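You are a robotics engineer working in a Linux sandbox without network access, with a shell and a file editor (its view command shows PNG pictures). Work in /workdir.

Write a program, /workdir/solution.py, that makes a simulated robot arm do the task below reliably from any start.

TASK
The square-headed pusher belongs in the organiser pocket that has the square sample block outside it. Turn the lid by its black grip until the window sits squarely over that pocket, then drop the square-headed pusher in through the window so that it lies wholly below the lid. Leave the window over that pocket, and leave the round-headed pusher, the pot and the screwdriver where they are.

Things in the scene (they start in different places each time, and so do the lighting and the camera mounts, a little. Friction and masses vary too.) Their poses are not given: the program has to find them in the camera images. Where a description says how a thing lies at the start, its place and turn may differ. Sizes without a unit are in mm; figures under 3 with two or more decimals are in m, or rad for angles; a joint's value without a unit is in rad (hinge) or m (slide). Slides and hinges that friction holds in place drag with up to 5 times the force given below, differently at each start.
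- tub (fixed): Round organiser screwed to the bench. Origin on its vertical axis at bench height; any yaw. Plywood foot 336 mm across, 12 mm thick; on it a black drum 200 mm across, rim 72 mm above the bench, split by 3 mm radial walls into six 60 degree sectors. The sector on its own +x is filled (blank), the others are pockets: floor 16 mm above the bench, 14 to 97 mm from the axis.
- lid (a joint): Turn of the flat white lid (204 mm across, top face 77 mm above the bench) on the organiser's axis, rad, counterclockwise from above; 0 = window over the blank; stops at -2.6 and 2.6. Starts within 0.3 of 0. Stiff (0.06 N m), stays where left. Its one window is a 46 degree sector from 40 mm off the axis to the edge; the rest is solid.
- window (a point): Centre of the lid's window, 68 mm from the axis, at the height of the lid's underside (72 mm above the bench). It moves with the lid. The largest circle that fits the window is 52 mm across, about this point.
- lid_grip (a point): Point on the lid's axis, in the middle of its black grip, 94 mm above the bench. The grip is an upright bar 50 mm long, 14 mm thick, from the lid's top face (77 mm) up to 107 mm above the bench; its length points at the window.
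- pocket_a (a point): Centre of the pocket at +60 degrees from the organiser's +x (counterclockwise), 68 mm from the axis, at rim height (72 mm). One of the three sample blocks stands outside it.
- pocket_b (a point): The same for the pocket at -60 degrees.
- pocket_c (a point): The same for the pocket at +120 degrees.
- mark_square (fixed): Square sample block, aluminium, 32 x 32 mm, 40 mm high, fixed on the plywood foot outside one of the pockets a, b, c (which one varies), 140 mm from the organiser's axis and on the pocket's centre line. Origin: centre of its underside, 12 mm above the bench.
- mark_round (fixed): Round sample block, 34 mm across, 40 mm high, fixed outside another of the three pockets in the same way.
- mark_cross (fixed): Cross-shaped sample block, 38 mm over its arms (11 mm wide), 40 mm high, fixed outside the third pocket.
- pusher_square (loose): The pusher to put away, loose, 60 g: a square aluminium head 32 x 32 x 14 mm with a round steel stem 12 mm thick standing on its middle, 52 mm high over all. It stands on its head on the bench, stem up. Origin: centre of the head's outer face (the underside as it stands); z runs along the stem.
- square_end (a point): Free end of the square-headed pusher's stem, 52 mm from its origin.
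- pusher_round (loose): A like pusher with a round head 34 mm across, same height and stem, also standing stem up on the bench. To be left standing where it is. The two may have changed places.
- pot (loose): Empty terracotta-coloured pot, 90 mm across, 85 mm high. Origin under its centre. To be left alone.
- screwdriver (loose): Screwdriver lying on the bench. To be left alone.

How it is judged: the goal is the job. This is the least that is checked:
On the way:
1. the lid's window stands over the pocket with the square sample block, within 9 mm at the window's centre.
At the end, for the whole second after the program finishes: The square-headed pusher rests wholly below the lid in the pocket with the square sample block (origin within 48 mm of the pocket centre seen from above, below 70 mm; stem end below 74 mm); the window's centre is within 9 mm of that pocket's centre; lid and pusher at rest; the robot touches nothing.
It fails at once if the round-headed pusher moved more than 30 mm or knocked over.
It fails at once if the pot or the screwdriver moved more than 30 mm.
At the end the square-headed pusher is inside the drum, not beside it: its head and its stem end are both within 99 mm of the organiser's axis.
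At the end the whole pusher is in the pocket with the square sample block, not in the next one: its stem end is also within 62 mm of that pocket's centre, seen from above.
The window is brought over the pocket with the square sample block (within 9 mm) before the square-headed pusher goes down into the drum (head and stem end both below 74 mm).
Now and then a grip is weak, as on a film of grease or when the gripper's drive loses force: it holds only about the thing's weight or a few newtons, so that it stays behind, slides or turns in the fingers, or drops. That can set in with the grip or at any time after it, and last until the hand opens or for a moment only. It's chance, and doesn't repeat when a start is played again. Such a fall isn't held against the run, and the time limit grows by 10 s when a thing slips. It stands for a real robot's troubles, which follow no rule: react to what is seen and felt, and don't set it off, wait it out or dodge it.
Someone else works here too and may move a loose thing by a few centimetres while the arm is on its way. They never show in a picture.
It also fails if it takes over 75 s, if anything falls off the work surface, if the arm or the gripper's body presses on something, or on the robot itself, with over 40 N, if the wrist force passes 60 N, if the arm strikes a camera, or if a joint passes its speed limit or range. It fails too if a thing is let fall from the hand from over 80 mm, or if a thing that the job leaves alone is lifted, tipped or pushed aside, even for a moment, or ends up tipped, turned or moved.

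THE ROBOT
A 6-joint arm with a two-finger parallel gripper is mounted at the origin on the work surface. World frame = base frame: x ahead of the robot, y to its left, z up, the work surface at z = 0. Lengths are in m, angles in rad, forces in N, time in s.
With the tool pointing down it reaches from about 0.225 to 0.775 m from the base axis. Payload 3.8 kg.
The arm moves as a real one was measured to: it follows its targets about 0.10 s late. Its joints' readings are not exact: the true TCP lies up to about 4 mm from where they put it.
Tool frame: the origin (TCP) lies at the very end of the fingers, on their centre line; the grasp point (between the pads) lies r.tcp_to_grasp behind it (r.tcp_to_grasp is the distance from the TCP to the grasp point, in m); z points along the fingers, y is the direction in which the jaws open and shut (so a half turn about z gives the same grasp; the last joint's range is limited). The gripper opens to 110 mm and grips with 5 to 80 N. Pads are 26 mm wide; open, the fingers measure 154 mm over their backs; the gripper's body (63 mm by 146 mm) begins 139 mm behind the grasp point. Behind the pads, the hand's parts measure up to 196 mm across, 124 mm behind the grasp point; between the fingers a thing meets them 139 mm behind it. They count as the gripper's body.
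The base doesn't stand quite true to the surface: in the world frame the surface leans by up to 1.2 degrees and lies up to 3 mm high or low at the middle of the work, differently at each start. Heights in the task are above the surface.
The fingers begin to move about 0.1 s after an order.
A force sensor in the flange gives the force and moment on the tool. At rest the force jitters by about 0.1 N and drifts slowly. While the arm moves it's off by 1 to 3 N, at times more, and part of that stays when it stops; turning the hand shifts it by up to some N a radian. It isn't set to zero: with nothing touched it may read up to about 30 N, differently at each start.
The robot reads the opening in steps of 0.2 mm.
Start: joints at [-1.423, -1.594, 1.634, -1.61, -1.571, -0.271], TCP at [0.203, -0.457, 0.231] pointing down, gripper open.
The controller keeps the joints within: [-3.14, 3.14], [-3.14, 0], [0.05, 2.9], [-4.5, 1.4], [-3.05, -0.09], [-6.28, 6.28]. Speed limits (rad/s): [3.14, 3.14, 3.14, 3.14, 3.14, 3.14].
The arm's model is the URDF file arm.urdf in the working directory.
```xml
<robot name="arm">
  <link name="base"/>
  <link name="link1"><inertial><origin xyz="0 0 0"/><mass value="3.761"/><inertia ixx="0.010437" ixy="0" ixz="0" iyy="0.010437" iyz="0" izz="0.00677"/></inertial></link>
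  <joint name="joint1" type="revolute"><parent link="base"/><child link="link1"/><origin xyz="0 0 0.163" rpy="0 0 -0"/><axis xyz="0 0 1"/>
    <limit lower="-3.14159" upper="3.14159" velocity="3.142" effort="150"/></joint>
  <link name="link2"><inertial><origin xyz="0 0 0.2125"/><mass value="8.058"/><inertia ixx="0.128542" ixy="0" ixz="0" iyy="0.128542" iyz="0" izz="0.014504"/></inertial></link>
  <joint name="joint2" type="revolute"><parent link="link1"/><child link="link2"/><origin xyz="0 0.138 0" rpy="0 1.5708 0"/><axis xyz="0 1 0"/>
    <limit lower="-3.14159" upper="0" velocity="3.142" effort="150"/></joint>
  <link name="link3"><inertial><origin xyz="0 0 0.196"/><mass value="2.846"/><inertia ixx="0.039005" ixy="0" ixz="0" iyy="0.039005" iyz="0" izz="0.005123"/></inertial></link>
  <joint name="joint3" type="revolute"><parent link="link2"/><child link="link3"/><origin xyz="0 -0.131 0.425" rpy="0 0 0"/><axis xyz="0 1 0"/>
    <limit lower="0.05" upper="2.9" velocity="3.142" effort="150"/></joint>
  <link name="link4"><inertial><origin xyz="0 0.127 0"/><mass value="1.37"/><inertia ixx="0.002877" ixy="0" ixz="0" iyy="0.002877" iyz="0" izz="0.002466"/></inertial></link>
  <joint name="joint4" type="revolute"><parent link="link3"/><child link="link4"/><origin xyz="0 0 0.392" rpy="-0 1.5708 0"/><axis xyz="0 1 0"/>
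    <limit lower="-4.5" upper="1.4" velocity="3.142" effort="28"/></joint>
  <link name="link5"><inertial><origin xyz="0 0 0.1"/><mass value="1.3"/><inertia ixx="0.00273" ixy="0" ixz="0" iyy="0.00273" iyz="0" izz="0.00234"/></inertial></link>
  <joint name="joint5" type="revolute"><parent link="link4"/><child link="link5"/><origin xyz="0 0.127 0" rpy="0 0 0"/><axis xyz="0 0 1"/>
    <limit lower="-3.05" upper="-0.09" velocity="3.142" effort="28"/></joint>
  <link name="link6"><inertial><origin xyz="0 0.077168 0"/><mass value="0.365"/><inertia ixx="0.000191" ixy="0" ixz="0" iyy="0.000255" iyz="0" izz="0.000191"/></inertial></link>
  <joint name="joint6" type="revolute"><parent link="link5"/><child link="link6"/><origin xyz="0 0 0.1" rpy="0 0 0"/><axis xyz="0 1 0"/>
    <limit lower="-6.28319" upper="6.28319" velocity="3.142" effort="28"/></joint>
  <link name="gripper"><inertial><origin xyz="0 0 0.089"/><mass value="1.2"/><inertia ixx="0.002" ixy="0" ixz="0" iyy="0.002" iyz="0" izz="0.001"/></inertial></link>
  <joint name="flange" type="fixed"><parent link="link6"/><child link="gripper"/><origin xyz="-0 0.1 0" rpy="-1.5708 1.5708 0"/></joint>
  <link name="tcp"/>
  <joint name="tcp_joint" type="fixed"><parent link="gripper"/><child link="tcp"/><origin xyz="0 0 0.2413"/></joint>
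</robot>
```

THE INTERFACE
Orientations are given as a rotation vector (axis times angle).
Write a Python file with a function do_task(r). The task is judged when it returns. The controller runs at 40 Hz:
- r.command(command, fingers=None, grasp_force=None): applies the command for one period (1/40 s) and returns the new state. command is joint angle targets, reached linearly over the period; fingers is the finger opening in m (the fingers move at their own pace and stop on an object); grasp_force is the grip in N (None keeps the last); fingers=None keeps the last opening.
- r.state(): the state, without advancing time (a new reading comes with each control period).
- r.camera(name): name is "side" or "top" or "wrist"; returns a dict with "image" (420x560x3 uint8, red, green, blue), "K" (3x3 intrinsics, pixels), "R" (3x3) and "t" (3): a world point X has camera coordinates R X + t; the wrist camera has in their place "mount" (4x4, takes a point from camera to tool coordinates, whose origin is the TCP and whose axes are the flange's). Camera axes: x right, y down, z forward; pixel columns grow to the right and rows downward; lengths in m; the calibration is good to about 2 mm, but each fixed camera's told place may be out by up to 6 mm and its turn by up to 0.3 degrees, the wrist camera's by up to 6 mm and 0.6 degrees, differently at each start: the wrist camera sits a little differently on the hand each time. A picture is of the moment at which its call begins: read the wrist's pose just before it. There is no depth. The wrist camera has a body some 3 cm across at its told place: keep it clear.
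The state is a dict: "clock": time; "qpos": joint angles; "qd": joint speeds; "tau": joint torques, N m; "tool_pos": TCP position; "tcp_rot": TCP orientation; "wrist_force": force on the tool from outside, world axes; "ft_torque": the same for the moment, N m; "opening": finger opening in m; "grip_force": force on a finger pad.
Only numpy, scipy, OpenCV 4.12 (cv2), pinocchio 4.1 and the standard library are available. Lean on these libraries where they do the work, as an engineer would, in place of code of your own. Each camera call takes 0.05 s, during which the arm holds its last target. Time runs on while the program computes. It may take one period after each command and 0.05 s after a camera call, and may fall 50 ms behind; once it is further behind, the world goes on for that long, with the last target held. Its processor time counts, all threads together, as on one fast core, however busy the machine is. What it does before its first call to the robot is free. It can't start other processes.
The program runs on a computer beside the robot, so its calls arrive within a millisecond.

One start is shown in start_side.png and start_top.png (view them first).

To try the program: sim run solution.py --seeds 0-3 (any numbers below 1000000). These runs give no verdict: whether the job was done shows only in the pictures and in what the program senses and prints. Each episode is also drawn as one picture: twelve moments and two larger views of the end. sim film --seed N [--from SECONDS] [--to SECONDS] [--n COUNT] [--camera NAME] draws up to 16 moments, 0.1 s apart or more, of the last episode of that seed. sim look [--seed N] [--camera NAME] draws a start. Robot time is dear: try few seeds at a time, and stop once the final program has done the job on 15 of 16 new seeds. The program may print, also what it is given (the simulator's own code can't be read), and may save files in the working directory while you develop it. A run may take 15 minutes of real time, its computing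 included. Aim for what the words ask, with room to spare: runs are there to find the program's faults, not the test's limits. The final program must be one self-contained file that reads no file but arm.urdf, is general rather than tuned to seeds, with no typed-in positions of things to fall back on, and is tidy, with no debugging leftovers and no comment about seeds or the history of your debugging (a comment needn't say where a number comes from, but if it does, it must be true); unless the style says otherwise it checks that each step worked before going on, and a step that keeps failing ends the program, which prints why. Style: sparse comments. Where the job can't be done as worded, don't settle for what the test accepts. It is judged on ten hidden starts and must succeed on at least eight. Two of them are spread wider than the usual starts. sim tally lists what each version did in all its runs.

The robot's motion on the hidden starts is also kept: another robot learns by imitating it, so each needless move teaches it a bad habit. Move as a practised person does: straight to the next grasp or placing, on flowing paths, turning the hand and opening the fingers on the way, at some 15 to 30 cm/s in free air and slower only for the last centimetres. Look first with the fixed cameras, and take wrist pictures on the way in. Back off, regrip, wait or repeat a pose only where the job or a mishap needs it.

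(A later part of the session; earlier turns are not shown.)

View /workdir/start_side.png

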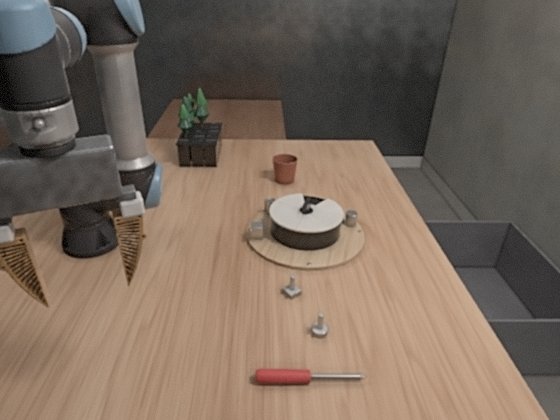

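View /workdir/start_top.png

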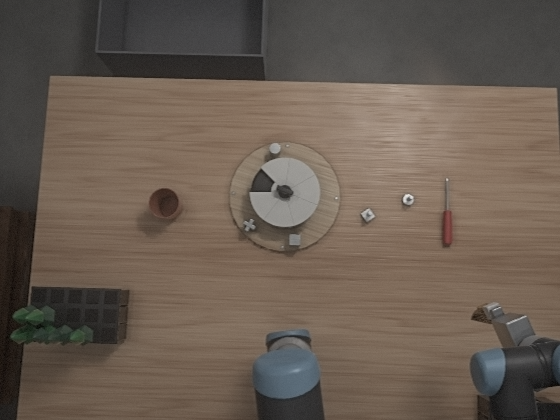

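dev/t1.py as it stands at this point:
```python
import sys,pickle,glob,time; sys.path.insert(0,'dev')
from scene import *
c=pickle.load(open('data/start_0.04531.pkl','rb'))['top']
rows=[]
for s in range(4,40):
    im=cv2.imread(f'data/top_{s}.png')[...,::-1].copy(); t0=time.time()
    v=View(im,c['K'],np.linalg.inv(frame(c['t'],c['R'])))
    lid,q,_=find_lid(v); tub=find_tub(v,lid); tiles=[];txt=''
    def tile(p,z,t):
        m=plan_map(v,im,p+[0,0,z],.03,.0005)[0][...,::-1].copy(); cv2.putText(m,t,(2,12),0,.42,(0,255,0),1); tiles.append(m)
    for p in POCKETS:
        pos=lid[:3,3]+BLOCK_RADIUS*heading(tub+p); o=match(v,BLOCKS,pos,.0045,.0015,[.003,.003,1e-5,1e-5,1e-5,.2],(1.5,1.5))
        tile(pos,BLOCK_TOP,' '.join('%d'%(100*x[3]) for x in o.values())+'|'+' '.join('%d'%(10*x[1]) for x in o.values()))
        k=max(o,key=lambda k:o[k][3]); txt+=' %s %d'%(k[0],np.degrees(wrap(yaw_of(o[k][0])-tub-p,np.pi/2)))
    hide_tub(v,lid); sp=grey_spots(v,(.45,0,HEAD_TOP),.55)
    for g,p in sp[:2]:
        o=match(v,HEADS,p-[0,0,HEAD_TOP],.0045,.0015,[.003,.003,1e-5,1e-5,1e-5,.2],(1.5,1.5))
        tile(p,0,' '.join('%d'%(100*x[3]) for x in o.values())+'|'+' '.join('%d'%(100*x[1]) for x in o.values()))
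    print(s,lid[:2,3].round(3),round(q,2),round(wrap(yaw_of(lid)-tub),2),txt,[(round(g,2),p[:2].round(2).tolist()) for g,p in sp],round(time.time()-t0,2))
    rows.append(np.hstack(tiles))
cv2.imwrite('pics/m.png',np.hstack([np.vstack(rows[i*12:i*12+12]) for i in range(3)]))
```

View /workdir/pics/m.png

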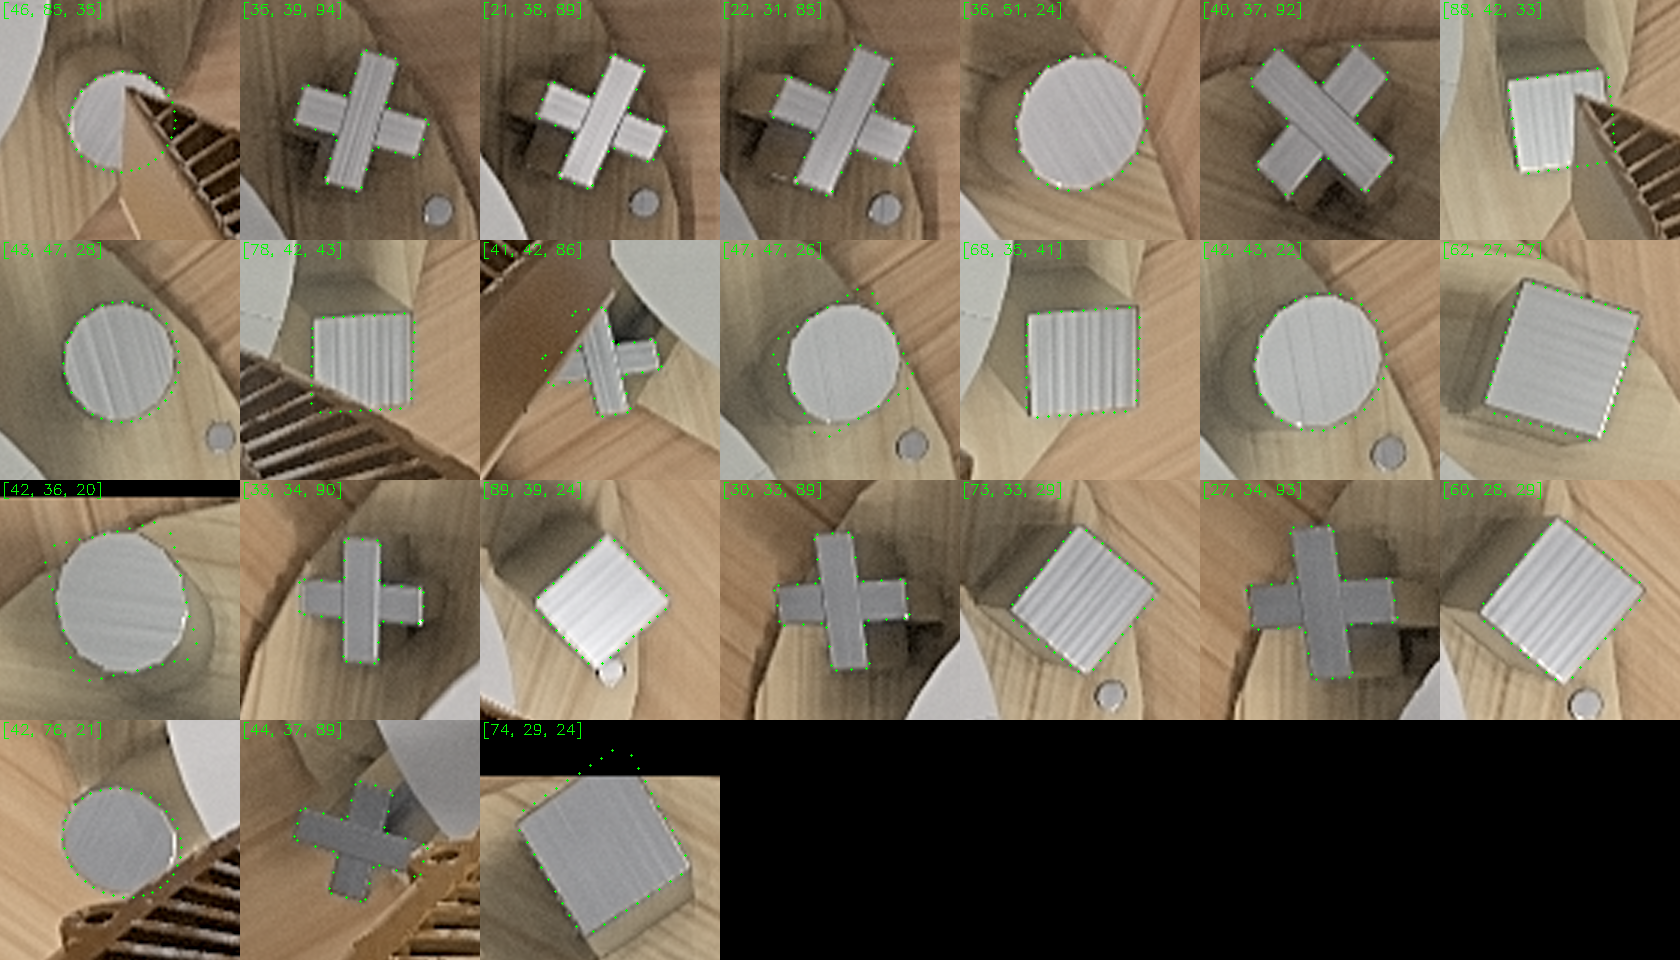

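```bash
cd /workdir; cat > solution.py <<'E'
"""Turn the organiser's lid to the square block's pocket and drop the square-headed pusher in."""
from collections import deque, namedtuple
from itertools import permutations

import cv2
import numpy as np
import pinocchio as pin

cv2.setNumThreads(1)

DT = 0.025
LAG = 0.1
FREE_SPEED, DOWN_SPEED, INSERT_SPEED, TURN_SPEED = 0.27, 0.15, 0.10, 1.4
BUMP_FORCE = 9.0
TIME_LIMIT = 70.0

LID_TOP, LID_RADIUS, GRIP_TOP, GRIP_THICKNESS = 0.077, 0.102, 0.107, 0.014
WINDOW_INNER, WINDOW_HALF = 0.040, np.radians(23)
FOOT_TOP, FOOT_RADIUS, POCKET_FLOOR = 0.012, 0.168, 0.016
POCKETS, BLOCK_RADIUS, BLOCK_TOP = np.radians([60, -60, 120]), 0.140, 0.052
HEAD_TOP, PUSHER_TOP, STEM_THICKNESS = 0.014, 0.052, 0.012
FINGER_HALF_WIDTH, FINGER_TIP, FINGER_TAPER = 0.0123, 0.0008, 0.495

LID_GRASP, STEM_GRASP = 0.088, 0.029  # fingertip height above the bench, above the pusher's base
DROP_RADIUS, DROP_HEIGHT = 0.070, 0.006
OPEN, RELEASE = 0.046, 0.019
LID_FORCE, STEM_FORCE = 35.0, 20.0
LID_TOLERANCE = np.radians(2.5)

FIXED = 1e-5
UP = np.array([0.0, 0.0, 1.0])

Fit = namedtuple("Fit", "pose quality seen")


class Mishap(Exception):
    """A step went wrong and may be tried again."""


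class Failure(Exception):
    """The job can't go on."""


# Geometry

def wrap(angle, period=2 * np.pi):
    return (angle + period / 2) % period - period / 2


def heading(angle):
    return np.array([np.cos(angle), np.sin(angle), 0.0])


def bearing(vector):
    return np.arctan2(vector[1], vector[0])


def turn(yaw, pitch=0.0):
    return pin.rpy.rpyToMatrix(0.0, float(pitch), float(yaw))


def frame(position, rotation=np.eye(3)):
    T = np.eye(4)
    T[:3, :3], T[:3, 3] = rotation, position
    return T


def apply(T, points):
    return points @ T[:3, :3].T + T[:3, 3]


def yaw_of(T):
    return bearing(T[:, 0])


def gap(a, b):
    return np.hypot(a[0] - b[0], a[1] - b[1])


def grid(span, step):
    a = np.arange(-span, span + 1e-9, step)
    return np.column_stack([np.repeat(a, len(a)), np.tile(a, len(a)), np.zeros(len(a) ** 2)])


# An outline is an (n, 2, 3) array: points on an edge, each with a second point just along it.

def line(a, b, n, margin=0.1):
    a, b = np.asarray(a, float), np.asarray(b, float)
    points = a + np.linspace(margin, 1 - margin, n)[:, None] * (b - a)
    return np.stack([points, points + 1e-4 * (b - a) / np.linalg.norm(b - a)], 1)


def arc(radius, z, n, start=0.0, stop=2 * np.pi):
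    a = start + (stop - start) * (np.arange(n)[:, None] + 0.5) / n + [0, 1e-4 / radius]
    return np.stack([radius * np.cos(a), radius * np.sin(a), np.full_like(a, z)], -1)


def fourfold(corners, z, n):
    corners = [turn(k * np.pi / 2) @ [x, y, z] for k in range(4) for x, y in corners]
    return np.concatenate([line(a, b, n) for a, b in zip(corners, corners[1:] + corners[:1])])


def finger_outline(opening):
    w, fingers = FINGER_HALF_WIDTH, []
    for side in (1, -1):
        y, back = side * opening / 2, side * (opening / 2 + FINGER_TIP)
        edges = [line((-w, y, 0), (w, y, 0), 14),
                 line((w, y, 0), (w, y, -0.1), 28, 0.04),
                 line((-w, back + side * FINGER_TAPER * 0.06, -0.06), (-w, back, 0), 28, 0.05)]
        fingers.append(np.concatenate(edges)[:, ::-side])
    return np.concatenate(fingers)


LID = np.concatenate(
    [arc(LID_RADIUS, LID_TOP, 110, WINDOW_HALF + 0.03, 2 * np.pi - WINDOW_HALF - 0.03),
     arc(WINDOW_INNER, LID_TOP, 8, -0.33, 0.33)]
    + [line(WINDOW_INNER * heading(a) + LID_TOP * UP, 0.095 * heading(a) + LID_TOP * UP, 18)
       for a in (-WINDOW_HALF, WINDOW_HALF)])
# The top faces show a little smaller than the parts' nominal sizes.
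BLOCKS = {"square": fourfold([(0.0155, 0.0155)], BLOCK_TOP, 9),
          "round": arc(0.0163, BLOCK_TOP, 36),
          "cross": fourfold([(0.0053, -0.0053), (0.0187, -0.0053), (0.0187, 0.0053)], BLOCK_TOP, 3)}
HEADS = {"square": fourfold([(0.0158, 0.0158)], HEAD_TOP, 12), "round": arc(0.0165, HEAD_TOP, 48)}


# Vision

def sample(image, uv):
    return cv2.remap(image, uv.astype(np.float32), None, cv2.INTER_LINEAR, borderMode=cv2.BORDER_REPLICATE)


def ring_mean(image, inner, outer, step):
    n = int(outer / step)
    distance = np.hypot(*np.mgrid[-n:n + 1, -n:n + 1]) * step
    kernel = ((distance >= inner) & (distance <= outer)).astype(np.float32)
    return cv2.filter2D(image, -1, kernel / kernel.sum())


def peaks(response, to_world, count, spacing):
    for _ in range(count):
        _, value, _, pixel = cv2.minMaxLoc(response)
        cv2.circle(response, pixel, spacing, 0, -1)
        yield value, to_world @ [*pixel, 1]


class View:
    """One picture with its camera pose, split into brightness and warmth (wood is warm, metal is not)."""

    def __init__(self, shot, pose):
        self.eye = pose[:3, 3]
        self.P = shot["K"] @ np.linalg.inv(pose)[:3]
        red, green, blue = cv2.split(cv2.GaussianBlur(shot["image"].astype(np.float32), (5, 5), 0.8))
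        self.light = (red + green + blue) / 3 + 15
        self.warmth = (red - blue) / self.light
        self.redness = (red - 2 * green + blue) / self.light
        self.features = cv2.merge([self.light, self.warmth])
        self.clear = np.zeros(self.light.shape, np.uint8)
        self.clear[3:-3, 3:-3] = 1

    def project(self, points):
        h = points @ self.P[:, :3].T + self.P[:, 3]
        return h[..., :2] / np.maximum(h[..., 2:], 1e-3)

    def hide(self, points, grow=1):
        hull = cv2.convexHull(np.clip(self.project(points), -3000, 3000).round().astype(np.int32))
        cv2.fillConvexPoly(self.clear, hull, 0)
        cv2.polylines(self.clear, [hull], True, 0, 2 * grow)

    def sees(self, uv):
        return sample(self.clear, uv.reshape(-1, uv.shape[-2], 2)).reshape(uv.shape[:-1]) > 0

    def plan(self, image, centre, span, step):
        """The image resampled on a level square about centre, and the matrix from its pixels to the world."""
        n = int(span / step)
        A = np.array([[step, 0, centre[0] - n * step], [0, step, centre[1] - n * step], [0, 0, centre[2]], [0, 0, 1]])
        flags = cv2.INTER_LINEAR | cv2.WARP_INVERSE_MAP
        return cv2.warpPerspective(image, self.P @ A, (2 * n + 1, 2 * n + 1), flags=flags), A[:3]

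    def trace(self, outline, pose):
        uv = self.project(apply(pose, outline))
        along = uv[:, 1] - uv[:, 0]
        along /= np.linalg.norm(along, axis=1, keepdims=True) + 1e-12
        return uv[:, 0], along[:, ::-1] * [1, -1]

    def search(self, outline, poses, shifts):
        """The shifted pose that puts the most contrast across the outline."""
        best_score, best = -1.0, None
        for pose in poses:
            normal = 1.2 * self.trace(outline, pose)[1]
            uv = self.project(apply(pose, outline[:, 0]) + shifts[:, None])
            a, b = sample(self.features, uv + normal), sample(self.features, uv - normal)
            edge = 2 * np.hypot((a[..., 0] - b[..., 0]) / (a[..., 0] + b[..., 0]), a[..., 1] - b[..., 1])
            seen = self.sees(uv)
            score = (np.minimum(edge, 0.45) * seen).sum(1) / np.maximum(seen.sum(1), 0.6 * len(outline))
            i = score.argmax()
            if score[i] > best_score:
                best_score, best = score[i], frame(pose[:3, 3] + shifts[i], pose[:3, :3])
        return best

    def edges(self, uv, normal, reach, first):
        """Offset and strength of the best edge along each normal, or of the first good one."""
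        steps = np.arange(-reach - 1.5, reach + 1.6, 0.5)
        profile = sample(self.features, uv[:, None] + steps[:, None] * normal[:, None])
        change = profile[:, 3:] - profile[:, :-3]
        steps = (steps[3:] + steps[:-3]) / 2
        edge = np.hypot(change[..., 0] / profile[..., 0].mean(1, keepdims=True), 2 * change[..., 1])
        merit = (edge * np.exp(-0.5 * (steps / reach) ** 2))[:, 1:-1]
        if first:
            merit = (merit > 0.55 * merit.max(1, keepdims=True)) & (edge[:, 1:-1] >= edge[:, 2:])
        i = 1 + merit.argmax(1)
        a, b, c = (edge[np.arange(len(uv)), i + k] for k in (-1, 0, 1))
        return steps[i] + 0.5 * np.clip(0.5 * (c - a) / np.maximum(2 * b - a - c, 1e-6), -1.5, 1.5), b

    def fit(self, outline, pose, sigma, reaches=(3, 2, 2), first=False):
        """Refine a pose on the picture's edges; sigma says how far it may shift and turn, in world axes."""
        sigma, drift = np.asarray(sigma), np.zeros(6)
        for reach in reaches:
            uv, normal = self.trace(outline, pose)
            offset, strength = self.edges(uv, normal, reach, first)
            seen, points = self.sees(uv), apply(pose, outline[:, 0])
            depth = points @ self.P[2, :3] + self.P[2, 3]
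            slope = (normal @ self.P[:2, :3] - (normal * uv).sum(1)[:, None] * self.P[2, :3]) / depth[:, None]
            J = np.hstack([slope, np.cross(points - pose[:3, 3], slope)]) * sigma
            miss = offset
            for _ in range(3):
                weight = seen * np.minimum(strength / 0.2, 1) / (1 + (miss / (0.3 * reach)) ** 2)
                step = np.linalg.solve(J.T @ (weight[:, None] * J) + np.eye(6), J.T @ (weight * offset) - drift)
                miss = offset - J @ step
            drift += step
            step *= sigma
            pose = frame(pose[:3, 3] + step[:3], pin.exp3(step[3:]) @ pose[:3, :3])
        hit = np.minimum(strength / 0.12, 1) * np.exp(-0.5 * (miss / 0.7) ** 2)
        return Fit(pose, (hit * seen).sum() / max(seen.sum(), 1), seen.mean())

    def match(self, shapes, position, height_sigma=FIXED):
        """Fit each upright shape near a position, at any yaw."""
        reaches = (3, 2, 2) if self.eye[2] < 0.8 else (1.5, 1.5)
        fits = {}
        for name, outline in shapes.items():
            yaws = [0.0] if name == "round" else np.arange(8) * np.pi / 16
            pose = self.search(outline, [frame(position, turn(a)) for a in yaws], grid(0.006, 0.0015))
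            fits[name] = self.fit(outline, pose, [0.004, 0.004, height_sigma, FIXED, FIXED, 0.2], reaches)
        return fits


def true_mount(shot, opening):
    """The wrist camera's mount, corrected by where the fingers appear in its picture."""
    view, outline = View(shot, shot["mount"]), finger_outline(opening)
    pose = view.search(outline, [frame(z * UP) for z in (-0.004, 0, 0.004)], grid(0.009, 0.001))
    fit = view.fit(outline, pose, [0.004] * 6, (4, 4, 3, 3), first=True)
    if fit.quality < 0.45:
        raise Mishap("the fingers were not found in the wrist picture")
    return np.linalg.inv(fit.pose) @ shot["mount"]


def window_angle(view, centre, expected=None):
    """Direction of the dark sector; where the fingers hide it, the possible one nearest to expected."""
    rings = np.stack([arc(radius, LID_TOP, 180)[:, 0] for radius in (0.047, 0.06, 0.073, 0.086)])
    uv = view.project(centre + rings)
    light, seen = sample(view.light, uv), view.sees(uv)
    dark = light < 0.5 * np.percentile(light[seen], 70) if seen.any() else seen
    evidence = (np.where(dark, 1.0, -1.0) * seen).sum(0)
    score = np.convolve(np.r_[evidence[-11:], evidence, evidence[:11]], np.ones(23), "valid")
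    angles = (np.arange(180) + 0.5) * np.pi / 90
    if expected is not None:
        score -= 10 * abs(wrap(angles - expected))
    return angles[score.argmax()]


def find_lid(view):
    step = 0.005
    white = view.light * np.clip(1 - abs(view.warmth) / 0.35, 0, 1)
    plan, to_world = view.plan(white, (0.5, 0, LID_TOP), 0.6, step)
    fits = []
    for _, spot in peaks(ring_mean(plan, 0.03, 0.097, step) - ring_mean(plan, 0.107, 0.14, step), to_world, 3, 20):
        centre = spot - LID_TOP * UP
        pose = view.search(LID, [frame(centre, turn(window_angle(view, centre)))], grid(0.012, 0.002))
        fits.append(view.fit(LID, pose, [0.01, 0.01, FIXED, FIXED, FIXED, 0.2]))
    best = max(fits, key=lambda fit: fit.quality)
    if best.quality < 0.55:
        raise Mishap("the lid was not found")
    return best.pose


def find_blank(view, lid):
    """Direction of the blank sector, from the three grey blocks."""
    angles = yaw_of(lid) + np.arange(-0.6, 0.6, 0.01)
    spots = np.array([BLOCK_RADIUS * heading(a + p) + BLOCK_TOP * UP for a in angles for p in POCKETS])
    uv = view.project(lid[:3, 3] + spots[:, None] + grid(0.012, 0.004))
    return angles[sample(view.warmth, uv).reshape(len(angles), -1).mean(1).argmin()]


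def grey_spots(view, centre, span, count):
    """Head-sized grey patches surrounded by wood."""
    step, clear = 0.0025, view.clear.astype(np.float32)
    wood = np.median(view.warmth[::8, ::8][view.warmth[::8, ::8] > 0.15])
    plan, to_world = view.plan(cv2.merge([np.minimum(abs(view.warmth) / wood, 1) * clear, clear]), centre, span, step)
    inner, outer = ring_mean(plan, 0, 0.015, step), ring_mean(plan, 0.025, 0.036, step)
    contrast = outer[..., 0] / (outer[..., 1] + 1e-3) - inner[..., 0] / (inner[..., 1] + 1e-3)
    contrast *= (inner[..., 1] > 0.6) & (outer[..., 1] > 0.3)
    return [spot for value, spot in peaks(contrast, to_world, count, 11) if value > 0.35]


def red_things(view):
    """The pot and the screwdriver's handle, as upright cylinders (centre, radius, top)."""
    step, things = 0.005, []
    plan, to_world = view.plan(view.redness, (0.5, 0, 0.03), 0.6, step)
    for contour in cv2.findContours((plan > 0.22).astype(np.uint8), cv2.RETR_EXTERNAL, cv2.CHAIN_APPROX_NONE)[0]:
        if cv2.contourArea(contour) > 20:
            top = 0.085 if min(cv2.minAreaRect(contour)[1]) * step > 0.055 else 0.03
            things += [(to_world @ [*pixel, 1], 0.012, top) for pixel in contour[::3, 0]]
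    return things


# Motion

class Stroke:
    """A smooth displacement of (x, y, z, yaw, tilt). Strokes add up, so overlapping ones blend."""

    def __init__(self, delta, start, speed):
        length, angle = np.linalg.norm(delta[:3]), np.linalg.norm(delta[3:])
        self.delta, self.start = delta, start
        self.ramp = np.clip(np.sqrt(1.5 * min(max(length, 0.15 * angle), 0.45 * speed)), 0.12, 0.42)
        self.cruise = max(length / speed, angle / TURN_SPEED, self.ramp)

    @property
    def end(self):
        return self.start + self.cruise + self.ramp

    def share(self, time):
        def distance(t):
            u = np.clip(t / self.ramp, 0, 1)
            return self.ramp * (u ** 3 - u ** 4 / 2) + np.maximum(t - self.ramp, 0)
        return (distance(time - self.start) - distance(time - self.start - self.cruise)) / self.cruise

    def time_at(self, share):
        times = np.linspace(self.start, self.end, 60)
        return np.interp(share, self.share(times), times)


def hand_frame(pose):
    return frame(pose[:3], turn(pose[3], pose[4]) * [1, -1, -1])


class Arm:
    def __init__(self, r):
        self.r = r
        self.model = pin.buildModelFromUrdf("arm.urdf")
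        self.data, self.tcp = self.model.createData(), self.model.getFrameId("tcp")
        self.state = r.state()
        self.q = np.array(self.state["qpos"])
        self.base = np.r_[self.state["tool_pos"], yaw_of(self.tool), 0.0]
        self.strokes, self.time = [], 0.0
        self.fingers = self.grip = self.mount = None
        self.forces = deque([self.state["wrist_force"]], 10)
        self.zero = self.forces[0]
        self.watches = []

    @property
    def tool(self):
        return frame(self.state["tool_pos"], pin.exp3(np.asarray(self.state["tcp_rot"])))

    @property
    def opening(self):
        return self.state["opening"]

    @property
    def force(self):
        return np.mean(list(self.forces)[-2:], 0) - self.zero

    @property
    def goal(self):
        return self.base + sum(s.delta for s in self.strokes)

    @property
    def end(self):
        return max([s.end for s in self.strokes], default=self.time)

    def pose(self, time):
        return self.base + sum(s.delta * s.share(time) for s in self.strokes)

    def tare(self):
        self.zero = np.mean(self.forces, 0)

    def solve(self, pose, q):
        target = hand_frame(pose)
        for _ in range(3):
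            J = pin.computeFrameJacobian(self.model, self.data, q, self.tcp, pin.LOCAL_WORLD_ALIGNED)
            now = pin.updateFramePlacement(self.model, self.data, self.tcp)
            error = np.r_[target[:3, 3] - now.translation, pin.log3(target[:3, :3] @ now.rotation.T)]
            q = q + J.T @ np.linalg.solve(J @ J.T + 1e-6 * np.eye(6), error)
        return q

    def tick(self, lead=0.0):
        if self.state["clock"] > TIME_LIMIT:
            raise Failure("out of time")
        self.time += DT
        step = self.solve(self.pose(self.time + lead), self.q) - self.q
        self.q = self.q + step / max(1, abs(step).max() / (4.0 * DT))
        if (self.q < self.model.lowerPositionLimit).any() or (self.q > self.model.upperPositionLimit).any():
            raise Failure("a joint would leave its range")
        self.state = self.r.command(self.q, self.fingers, self.grip)
        self.forces.append(self.state["wrist_force"])
        for watch in self.watches:
            watch()

    def run(self, until=None):
        until = self.end if until is None else until
        while self.time < until:
            self.tick()
        self.base = self.base + sum(s.delta for s in self.strokes if s.end <= self.time)
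        self.strokes = [s for s in self.strokes if s.end > self.time]

    def move(self, goal, speed=FREE_SPEED, start=None):
        self.strokes.append(Stroke(goal - self.goal, self.time if start is None else start, speed))
        return self.strokes[-1]

    def rise(self, height, speed=FREE_SPEED, start=None):
        return self.move(np.r_[self.goal[:2], height, self.goal[3:]], speed, start)

    def reach(self, goal, height, clear, floor, speed=DOWN_SPEED):
        """Go up, across at height and down to goal, moving sideways only above clear and then above floor.

        Returns the time at which the sideways part ends."""
        start, z = self.time, self.goal[2]
        if z < height:
            start = self.rise(height).time_at((clear - z) / (height - z))
        across = self.move(np.r_[goal[:2], height, goal[3:]], start=start)
        down = self.move(goal, speed, 0.0)
        down.start = max(across.end - down.time_at((height - floor) / max(height - goal[2], 1e-6)), start)
        return across.end

    def brake(self):
        now = self.pose(self.time)
        velocity = (now - self.pose(self.time - DT)) / DT
        stroke = Stroke(np.zeros(5), self.time, FREE_SPEED)
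        stroke.delta, stroke.start = velocity * stroke.cruise, self.time - stroke.cruise
        self.base, self.strokes = now - stroke.delta / 2, [stroke]

    def stop(self):
        self.base, self.strokes = np.r_[self.state["tool_pos"], self.pose(self.time - LAG)[3:]], []

    def guard(self):
        if np.linalg.norm(self.force) > BUMP_FORCE:
            self.stop()
            raise Mishap("the hand bumped into something")

    def comply(self):
        force = self.force[:2]
        self.base[:2] += 3e-4 * DT * force * max(1 - 3.0 / (np.linalg.norm(force) + 1e-9), 0)

    def close(self, force):
        self.fingers, self.grip = 0.0, force
        openings, deadline = deque(maxlen=3), self.time + 1.0
        self.run(self.time + 0.15)
        while self.time < deadline and (len(openings) < 3 or np.ptp(openings) > 3e-4):
            self.tick()
            openings.append(self.opening)

    def open(self, opening):
        free, deadline = min(opening - 0.002, self.opening + 0.004), self.time + 0.8
        self.fingers = opening
        while self.time < deadline and self.opening < free:
            self.tick()

    def look(self):
        # The target is held for two periods, so lead it by one to keep the motion even.
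        self.tick(DT)
        tool, half = self.tool, self.opening / 2
        view = View(self.r.camera("wrist"), tool @ self.mount)
        self.time += 2 * DT
        view.tool = tool
        section = ((0, 0), (0.001, 0), (0.036, -0.066), (0.056, -0.14), (0, -0.14))
        for side in (1, -1):
            view.hide(apply(tool, np.array([(x, side * (half + y), z) for x in (-0.013, 0.013) for y, z in section])), 3)
        return view


# The job

class Job:
    def __init__(self, r):
        self.r, self.arm = r, Arm(r)
        self.lid = self.blank = self.pusher = self.other = self.held = None
        self.votes = np.zeros((len(POCKETS), len(BLOCKS)))
        self.things = []
        self.lean_sigma = 0.01

    def run(self):
        self.attempt(self.survey, 3)
        self.attempt(self.turn_lid, 5)
        self.attempt(self.put_away, 5)

    def attempt(self, step, tries):
        for _ in range(tries):
            try:
                return step()
            except Mishap as mishap:
                reason = f"{step.__name__}: {mishap}"
                print(f"{self.arm.state['clock']:.1f} s, {reason}")
                self.arm.watches = []
                self.arm.brake()
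        raise Failure(reason)

    @property
    def axis(self):
        return apply(self.lid, LID_TOP * UP) - LID_TOP * UP

    @property
    def pocket(self):
        order = max(permutations(range(3)), key=lambda order: self.votes[order, range(3)].sum())
        return self.blank + POCKETS[order[0]]

    @property
    def lid_error(self):
        return wrap(self.pocket - yaw_of(self.lid))

    def bench(self, point):
        return self.lid[2, 3] - self.lid[:2, 2] @ (point[:2] - self.lid[:2, 3])

    def survey(self):
        shot = self.r.camera("top")
        view = View(shot, np.linalg.inv(frame(shot["t"], shot["R"])))
        self.lid = find_lid(view)
        self.blank = find_blank(view, self.lid)
        self.see_blocks(view)
        self.things = red_things(view)
        self.see_pushers(view, np.array([0.45, 0.0]), 0.55, 8)
        if self.pusher is None:
            raise Mishap("the square-headed pusher was not found")
        self.arm.mount = true_mount(self.r.camera("wrist"), self.arm.opening)

    def see_lid(self, view, doubt):
        centre = self.axis
        change = wrap(window_angle(view, centre, yaw_of(self.lid)) - yaw_of(self.lid))
        poses = [frame(self.lid[:3, 3], turn(a) @ self.lid[:3, :3]) for a in (0, change)]
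        pose = view.search(LID, poses, grid(doubt, 0.002))
        fit = view.fit(LID, pose, [0.005, 0.005, 0.005, self.lean_sigma, self.lean_sigma, 0.05], (6, 4, 2, 2))
        if fit.quality < 0.7 or fit.seen < 0.4:
            return False
        self.lid = fit.pose
        return True

    def see_blocks(self, view, between=lambda: None):
        errors = []
        for i, angle in enumerate(self.blank + POCKETS):
            between()
            spot = self.axis + BLOCK_RADIUS * heading(angle)
            spot[2] = self.bench(spot)
            fits = list(view.match(BLOCKS, spot).values())
            best = max(fits, key=lambda fit: fit.quality)
            if best.seen > 0.55 and best.quality > 0.6:
                self.votes[i] += [fit.quality * best.seen for fit in fits]
                errors.append(wrap(bearing(best.pose[:3, 3] - self.axis) - angle))
        if errors:
            self.blank += np.median(errors)

    def see_pushers(self, view, centre, span, count):
        view.hide(apply(self.lid, np.concatenate([arc(0.163, z, 24)[:, 0] for z in (0, BLOCK_TOP)])))
        best = {}
        for spot in grey_spots(view, np.r_[centre[:2], self.bench(centre) + HEAD_TOP], span, count):
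            if 0.25 < np.hypot(*spot[:2]) < 0.85:
                fits = view.match(HEADS, np.r_[spot[:2], self.bench(spot)], 0.002)
                name = max(fits, key=lambda name: fits[name].quality)
                if fits[name].seen > 0.6 and fits[name].quality > (best[name].quality if name in best else 0.65):
                    best[name] = fits[name]
        if "round" in best:
            self.other = best["round"].pose
        if "square" in best:
            self.pusher = best["square"].pose
        return "square" in best

    def lid_grasp(self):
        yaw = self.arm.goal[3]
        return np.r_[self.axis + LID_GRASP * UP, yaw + wrap(yaw_of(self.lid) - yaw, np.pi), 0.0]

    def reach_lid(self):
        arm, top = self.arm, self.axis[2] + GRIP_TOP
        if gap(arm.goal, self.axis) < 0.01 and arm.goal[2] < top + 0.03:
            arm.open(OPEN)
            arm.run(arm.end + LAG)
            if not self.see_lid(arm.look(), 0.004):
                raise Mishap("the lid is not where it was")
            arm.tare()
            arm.move(self.lid_grasp(), DOWN_SPEED)
        else:
            above = arm.reach(self.lid_grasp(), top + 0.045, top + 0.01, top + 0.02)
            for time, doubt in ((above - 0.6, 0.02), (above - 0.15, 0.006)):
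                arm.run(time)
                view = arm.look()
                found = self.see_lid(view, doubt if self.lean_sigma < 0.01 else 0.02)
                if found:
                    self.lean_sigma = 0.004
                    arm.move(self.lid_grasp())
                    self.see_blocks(view, arm.tick)
            if not found:
                raise Mishap("the lid was not seen from the wrist")
            arm.tare()
        arm.fingers = 0.034
        arm.watches = [arm.guard]
        arm.run()

    def turn_lid(self):
        arm = self.arm
        self.reach_lid()
        arm.watches = [arm.comply]
        arm.close(LID_FORCE)
        if abs(arm.opening - GRIP_THICKNESS) > 0.003:
            raise Mishap("the lid's grip is not between the fingers")
        start, lid, held = arm.goal[3], self.lid, arm.opening

        def follow():
            self.lid = frame(lid[:3, 3], pin.exp3(lid[:3, 2] * (arm.pose(arm.time - LAG)[3] - start)) @ lid[:3, :3])
            if arm.opening > held + 0.004:
                raise Mishap("the lid's grip turned in the fingers")

        arm.move(arm.goal + [0, 0, 0, self.lid_error, 0])
        arm.watches.append(follow)
        arm.run(arm.end + LAG)
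        arm.watches = []
        arm.open(OPEN)
        arm.run(arm.time + 0.05)
        if not self.see_lid(arm.look(), 0.004):
            raise Mishap("the lid was not seen after turning it")
        if abs(self.lid_error) > LID_TOLERANCE:
            raise Mishap(f"the window is {np.degrees(self.lid_error):.0f} degrees off the pocket")

    def obstacles(self):
        z = self.axis[2]
        found = [(self.axis, LID_RADIUS, z + LID_TOP), (self.axis, 0.026, z + GRIP_TOP)]
        found += [(self.axis + BLOCK_RADIUS * heading(self.blank + p), 0.023, z + BLOCK_TOP) for p in POCKETS]
        if self.other is not None:
            found.append((self.other[:3, 3], 0.008, self.other[2, 3] + PUSHER_TOP))
        return found + self.things

    def clearance(self, pose):
        """Least sideways room between the open fingers, pointing down, and the other things."""
        centres, radii, tops = map(np.array, zip(*self.obstacles()))
        depth = tops - pose[2]
        local = abs((centres - pose[:3]) @ turn(pose[3]))
        across = np.maximum(local[:, 0] - FINGER_HALF_WIDTH, 0)
        along = np.maximum(local[:, 1] - OPEN / 2 - FINGER_TIP - FINGER_TAPER * np.maximum(depth, 0), 0)
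        return np.where(depth > -0.005, np.hypot(across, along) - radii, 1.0).min()

    def stem_grasp(self):
        now = self.arm.pose(self.arm.time)[3]

        def cost(pose):
            turning = abs(pose[3] - now) + 0.9 * abs(wrap(self.pocket + np.pi / 2 - pose[3], np.pi))
            skew = abs(wrap(pose[3] - yaw_of(self.pusher), np.pi / 2))
            return turning + 8 * skew + 600 * max(0.012 - self.clearance(pose), 0)

        yaws = now + wrap(yaw_of(self.pusher) + np.arange(12) * np.pi / 12 - now, np.pi)
        best = min((np.r_[apply(self.pusher, STEM_GRASP * UP), yaw, 0.0] for yaw in yaws), key=cost)
        if self.clearance(best) < 0.001:
            raise Failure("there is no room for the fingers round the pusher")
        return best

    def pick(self):
        arm, goal = self.arm, self.stem_grasp()
        height = clear = goal[2] + 0.055
        if gap(arm.goal, goal) > 0.07 or gap(arm.goal, self.axis) < FOOT_RADIUS:
            height, clear = max(height, self.axis[2] + GRIP_TOP + 0.022), self.axis[2] + GRIP_TOP + 0.004
        arm.fingers = OPEN
        above = arm.reach(goal, max(height, arm.goal[2]), min(clear, height - 0.015), goal[2] + 0.055)
        for time, limit in ((above - 0.55, 0.07), (above - 0.05, 0.008)):
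            arm.run(time)
            found = self.see_pushers(arm.look(), self.pusher[:3, 3], 0.1, 2)
            if found:
                yaw = arm.goal[3] + wrap(yaw_of(self.pusher) - goal[3], np.pi / 2)
                goal = np.r_[apply(self.pusher, STEM_GRASP * UP), yaw, 0.0]
                if gap(goal, arm.goal) > limit:
                    raise Mishap("the pusher has moved")
                arm.move(goal)
        if not found:
            raise Mishap("the pusher is not where it was")
        arm.tare()
        arm.watches = [arm.guard]
        arm.run()
        arm.watches = []
        arm.close(STEM_FORCE)
        if abs(arm.opening - STEM_THICKNESS) > 0.003:
            raise Mishap("the stem is not between the fingers")
        self.held = np.linalg.inv(arm.tool) @ self.pusher
        self.held[1, 3] = 0.0

    def see_held(self, view):
        pose = view.tool @ self.held
        poses = [frame(pose[:3, 3], turn(a) @ pose[:3, :3]) for a in np.arange(-4, 4) * np.pi / 16]
        pose = view.search(HEADS["square"], poses, np.arange(-0.026, 0.007, 0.001)[:, None] * UP)
        fit = view.fit(HEADS["square"], pose, [0.0015, 0.0015, 0.003, FIXED, FIXED, 0.2])
        if fit.quality > 0.6:
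            self.held = np.linalg.inv(view.tool) @ fit.pose

    def drop_pose(self):
        """Jaws along the window's radius, where the wedge-shaped fingers have the most room."""
        window, yaw = yaw_of(self.lid), self.arm.goal[3]
        yaw += wrap(window + np.pi / 2 - yaw, np.pi)
        yaw += np.clip(wrap(window - yaw_of(hand_frame([0, 0, 0, yaw, 0]) @ self.held), np.pi / 2), -0.25, 0.25)
        base = apply(self.lid, np.array([DROP_RADIUS, 0, LID_TOP])) - (LID_TOP - POCKET_FLOOR - DROP_HEIGHT) * UP
        return np.r_[base - (hand_frame([0, 0, 0, yaw, 0]) @ self.held)[:3, 3], yaw, 0.0]

    def still_held(self):
        if self.arm.opening < STEM_THICKNESS - 0.004:
            raise Mishap("the pusher slipped out")

    def insert(self):
        arm, goal, hang = self.arm, self.drop_pose(), self.held[2, 3]
        z = self.axis[2] + hang
        path = np.linspace(arm.goal[:2], goal[:2], 40) - self.axis[:2]
        height = z + (GRIP_TOP + 0.018 if np.hypot(*path.T).min() < 0.06 else LID_TOP + 0.03)
        arm.watches = [self.still_held]
        above = arm.reach(goal, height, z + BLOCK_TOP + 0.008, z + LID_TOP + 0.015, INSERT_SPEED)
        for time in (above - 0.7, above - 0.25):
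            arm.run(time)
            view = arm.look()
            self.see_held(view)
            found = self.see_lid(view, 0.004)
            arm.move(self.drop_pose())
        if not found:
            raise Mishap("the lid was not seen on the way in")
        arm.tare()
        arm.watches.append(arm.guard)
        arm.run()
        arm.watches = []
        arm.open(RELEASE)
        arm.run(arm.time + 0.05)
        lift = arm.rise(self.axis[2] + GRIP_TOP + 0.02, DOWN_SPEED)
        arm.run(lift.time_at(0.75))
        arm.fingers = OPEN
        arm.run(arm.end + LAG)
        self.see_lid(arm.look(), 0.004)

    def put_away(self):
        self.pick()
        self.insert()


def do_task(r):
    try:
        Job(r).run()
        print("done: the pusher is in its pocket")
    except Failure as failure:
        print(f"gave up: {failure}")
E
cat > dev/rec.py <<'E'
import pickle, sys, time, traceback, numpy as np
sys.path.insert(0,'/workdir')
import solution as S
np.set_printoptions(suppress=True,precision=4,linewidth=200)
class Rec:
    def __init__(s,r): s.r=r; s.log=[]; s.pics=[]; s.tcp_to_grasp=r.tcp_to_grasp; s.hook=None
    def state(s): return s.r.state()
    def command(s,q,f=None,g=None):
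        if s.hook: f,g=s.hook(f,g)
        st=s.r.command(q,f,g); s.log.append((np.array(q),f,st)); return st
    def camera(s,n):
        st=s.r.state(); c=s.r.camera(n); s.pics.append(dict(c,state=st,name=n)); return c
def traced(name,fmt):
    f=getattr(S.Job,name)
    def g(self,*a,**k):
        t=time.process_time(); o=f(self,*a,**k); print('  %.2f %s ->%s %s (%d ms)'%(self.arm.state['clock'],name,o if isinstance(o,(bool,np.bool_)) else '',fmt(self),1000*(time.process_time()-t))); return o
    setattr(S.Job,name,g)
mm=lambda v:np.round(np.asarray(v)*1000,1)
traced('see_lid',lambda j:(mm(j.axis),'err %.1f'%np.degrees(j.lid_error),np.degrees(j.lid[:2,2]).round(2)))
traced('see_pushers',lambda j:None if j.pusher is None else (mm(j.pusher[:3,3]),'%.1f'%(np.degrees(S.yaw_of(j.pusher))%90)))
traced('see_held',lambda j:(mm(j.held[:3,3]),'%.1f'%np.degrees(S.wrap(S.yaw_of(j.held),np.pi/2))))
def do_task(r,setup=None):
    R=Rec(r); jobs=[]; init=S.Job.__init__
    def ini(self,r): init(self,r); jobs.append(self); setup and setup(self,R)
    S.Job.__init__=ini
    try: S.do_task(R)
    except Exception: traceback.print_exc(file=sys.stdout)
    j=jobs[0]; print('votes',j.votes.round(1).tolist())
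    key='%.5f'%R.pics[0]['t'][0]; print('KEY',key)
    pickle.dump(dict(log=R.log,pics=R.pics,lid=j.lid,blank=j.blank,mount=j.arm.mount,votes=j.votes,other=j.other,held=j.held,pusher=j.pusher),open(f'/workdir/data/run_{key}.pkl','wb'))
E
cat > dev/show.py <<'E'
import sys,pickle,cv2,numpy as np
d=pickle.load(open(f'data/run_{sys.argv[1]}.pkl','rb'))
ims=[]
for p in d['pics'][int(sys.argv[2]) if len(sys.argv)>2 else 2:]:
    im=p['image'][...,::-1].copy(); cv2.putText(im,'%.2f'%p['state']['clock'],(4,18),0,.6,(0,255,0),2); ims.append(im)
ims=ims[:12]; ims+=[ims[0]*0]*(-len(ims)%3)
cv2.imwrite('pics/m.png',np.vstack([np.hstack(ims[i:i+3]) for i in range(0,len(ims),3)]))
E
cat > dev/log.py <<'E'
import sys,pickle,numpy as np
np.set_printoptions(suppress=True,linewidth=200)
d=pickle.load(open(f'data/run_{sys.argv[1]}.pkl','rb')); a,b,k=float(sys.argv[2]),float(sys.argv[3]),int(sys.argv[4]); L=d['log']; f0=L[0][2]['wrist_force']
for i in range(1,len(L),k):
    q,f,s=L[i]; p=L[i-1][2]
    if a<=s['clock']<=b: print('%.3f'%s['clock'],(s['tool_pos']*1000).round(1),'v %3d'%(1000*np.linalg.norm(s['tool_pos']-p['tool_pos'])/(s['clock']-p['clock'])),'q6 %.2f'%s['qpos'][5],'F',(s['wrist_force']-f0).round(1),'Mz %.2f'%s['ft_torque'][2],'op %.1f g %.1f'%(s['opening']*1000,s['grip_force']),f)
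E
cat > dev/t4.py <<'E'
import sys,pickle,time; sys.path.insert(0,'.')
from solution import *
d=pickle.load(open('data/start_0.04531.pkl','rb'))
class R:
    def state(s): return d['state']
    def camera(s,n): return dict(d[n],image=s.im) if n=='top' else d[n]
for s in range(4,40):
    r=R(); r.im=cv2.imread(f'data/top_{s}.png')[...,::-1].copy(); j=Job(r); t=time.time()
    try: j.survey()
    except Mishap as e: print(s,e); continue
    sc=sorted(j.votes[o,range(3)].sum() for o in permutations(range(3)))
    print(s,j.axis.round(3),round(np.degrees(j.pocket-j.blank)),'margin %.2f'%(sc[-1]-sc[-2]),j.pusher[:2,3].round(3),None if j.other is None else j.other[:2,3].round(3),len(j.things),sum(t[2]>.05 for t in j.things),round(time.time()-t,2))
E
python3 dev/t4.py
```

```text
4 [ 0.516  0.09  -0.   ] 60 margin 0.46 [ 0.529 -0.253] [ 0.404 -0.262] 30 15 0.28
5 [ 0.53   0.204 -0.   ] -60 margin 0.31 [ 0.57  -0.332] [ 0.492 -0.3  ] 28 14 0.24
6 [ 0.453  0.192 -0.   ] -60 margin 0.37 [ 0.538 -0.284] [ 0.488 -0.221] 29 15 0.24
7 [ 0.557  0.069 -0.   ] 120 margin 0.49 [ 0.429 -0.205] [ 0.533 -0.284] 30 15 0.26
8 [0.551 0.186 0.   ] -60 margin 0.46 [ 0.483 -0.148] [ 0.442 -0.201] 28 14 0.23
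9 [ 0.545  0.021 -0.   ] 60 margin 0.08 [ 0.424 -0.184] [ 0.651 -0.166] 28 14 0.21
10 [ 0.582  0.094 -0.   ] -60 margin 0.31 [ 0.558 -0.241] [ 0.496 -0.249] 14 0 0.21
11 the square-headed pusher was not found
12 [ 0.547  0.176 -0.   ] 60 margin 0.37 [ 0.468 -0.291] [ 0.658 -0.196] 32 18 0.25
13 [ 0.592  0.054 -0.   ] 60 margin 0.46 [ 0.651 -0.229] [ 0.506 -0.241] 14 0 0.25
14 [ 0.588 -0.004 -0.   ] -60 margin 0.42 [ 0.663 -0.295] [ 0.43  -0.216] 32 17 0.21
15 [ 0.491  0.156 -0.   ] -60 margin 0.51 [ 0.487 -0.297] [ 0.64  -0.243] 28 14 0.24
16 [ 0.449  0.204 -0.   ] 60 margin 0.22 [ 0.478 -0.317] [ 0.599 -0.249] 28 14 0.19
17 [ 0.508  0.159 -0.   ] 120 margin 0.34 [ 0.603 -0.235] [ 0.433 -0.272] 15 0 0.18
18 [ 0.548  0.165 -0.   ] 120 margin 0.40 [ 0.538 -0.431] [ 0.473 -0.201] 29 15 0.19
19 [ 0.543  0.177 -0.   ] 60 margin 0.36 [ 0.591 -0.324] [ 0.43  -0.156] 14 0 0.21
20 [ 0.624  0.026 -0.   ] -60 margin 0.50 [ 0.555 -0.263] [ 0.501 -0.293] 29 15 0.19
21 [0.549 0.216 0.   ] 120 margin 0.45 [ 0.431 -0.362] [ 0.599 -0.3  ] 15 0 0.23
22 [0.578 0.066 0.   ] -60 margin 0.44 [ 0.658 -0.19 ] [ 0.525 -0.277] 29 15 0.24
23 [ 0.574  0.236 -0.   ] 120 margin 0.43 [ 0.604 -0.162] [ 0.504 -0.199] 29 15 0.2
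24 [ 0.473  0.156 -0.   ] 60 margin 0.44 [ 0.517 -0.374] [ 0.586 -0.294] 29 15 0.18
25 [ 0.56  -0.026 -0.   ] -60 margin 0.44 [ 0.698 -0.211] [ 0.47  -0.265] 13 0 0.24
26 [ 0.56  0.09 -0.  ] 120 margin 0.47 [ 0.477 -0.329] [ 0.636 -0.161] 28 14 0.2
27 [ 0.575  0.11  -0.   ] 60 margin 0.45 [ 0.597 -0.393] [ 0.456 -0.265] 28 13 0.18
28 [ 0.529  0.061 -0.   ] 120 margin 0.45 [ 0.429 -0.37 ] [ 0.606 -0.278] 29 15 0.19
29 [ 0.443  0.19  -0.   ] 120 margin 0.45 [ 0.534 -0.278] [ 0.565 -0.197] 32 17 0.23
30 [ 0.439  0.215 -0.   ] 60 margin 0.43 [ 0.488 -0.157] [ 0.547 -0.193] 14 0 0.2
31 [ 0.479  0.189 -0.   ] 120 margin 0.44 [ 0.524 -0.233] [ 0.429 -0.184] 29 15 0.24
32 [0.549 0.23  0.   ] -60 margin 0.47 [ 0.52  -0.201] [ 0.577 -0.281] 29 0 0.22
33 [0.554 0.191 0.   ] 120 margin 0.47 [ 0.654 -0.15 ] [ 0.468 -0.266] 31 16 0.21
34 [ 0.528  0.244 -0.   ] -60 margin 0.45 [ 0.425 -0.231] [ 0.576 -0.235] 14 0 0.22
35 [0.623 0.029 0.   ] 60 margin 0.49 [ 0.362 -0.358] [ 0.633 -0.31 ] 14 0 0.2
36 [0.475 0.136 0.   ] 120 margin 0.46 [ 0.549 -0.302] [ 0.468 -0.208] 14 0 0.27
37 [ 0.533  0.183 -0.   ] -60 margin 0.45 [ 0.474 -0.124] [ 0.44  -0.311] 30 15 0.22
38 [ 0.579  0.161 -0.   ] 60 margin 0.48 [ 0.626 -0.208] [ 0.446 -0.2  ] 13 0 0.2
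39 [ 0.463  0.177 -0.   ] -60 margin 0.46 [ 0.579 -0.24 ] [ 0.646 -0.291] 32 17 0.21
```

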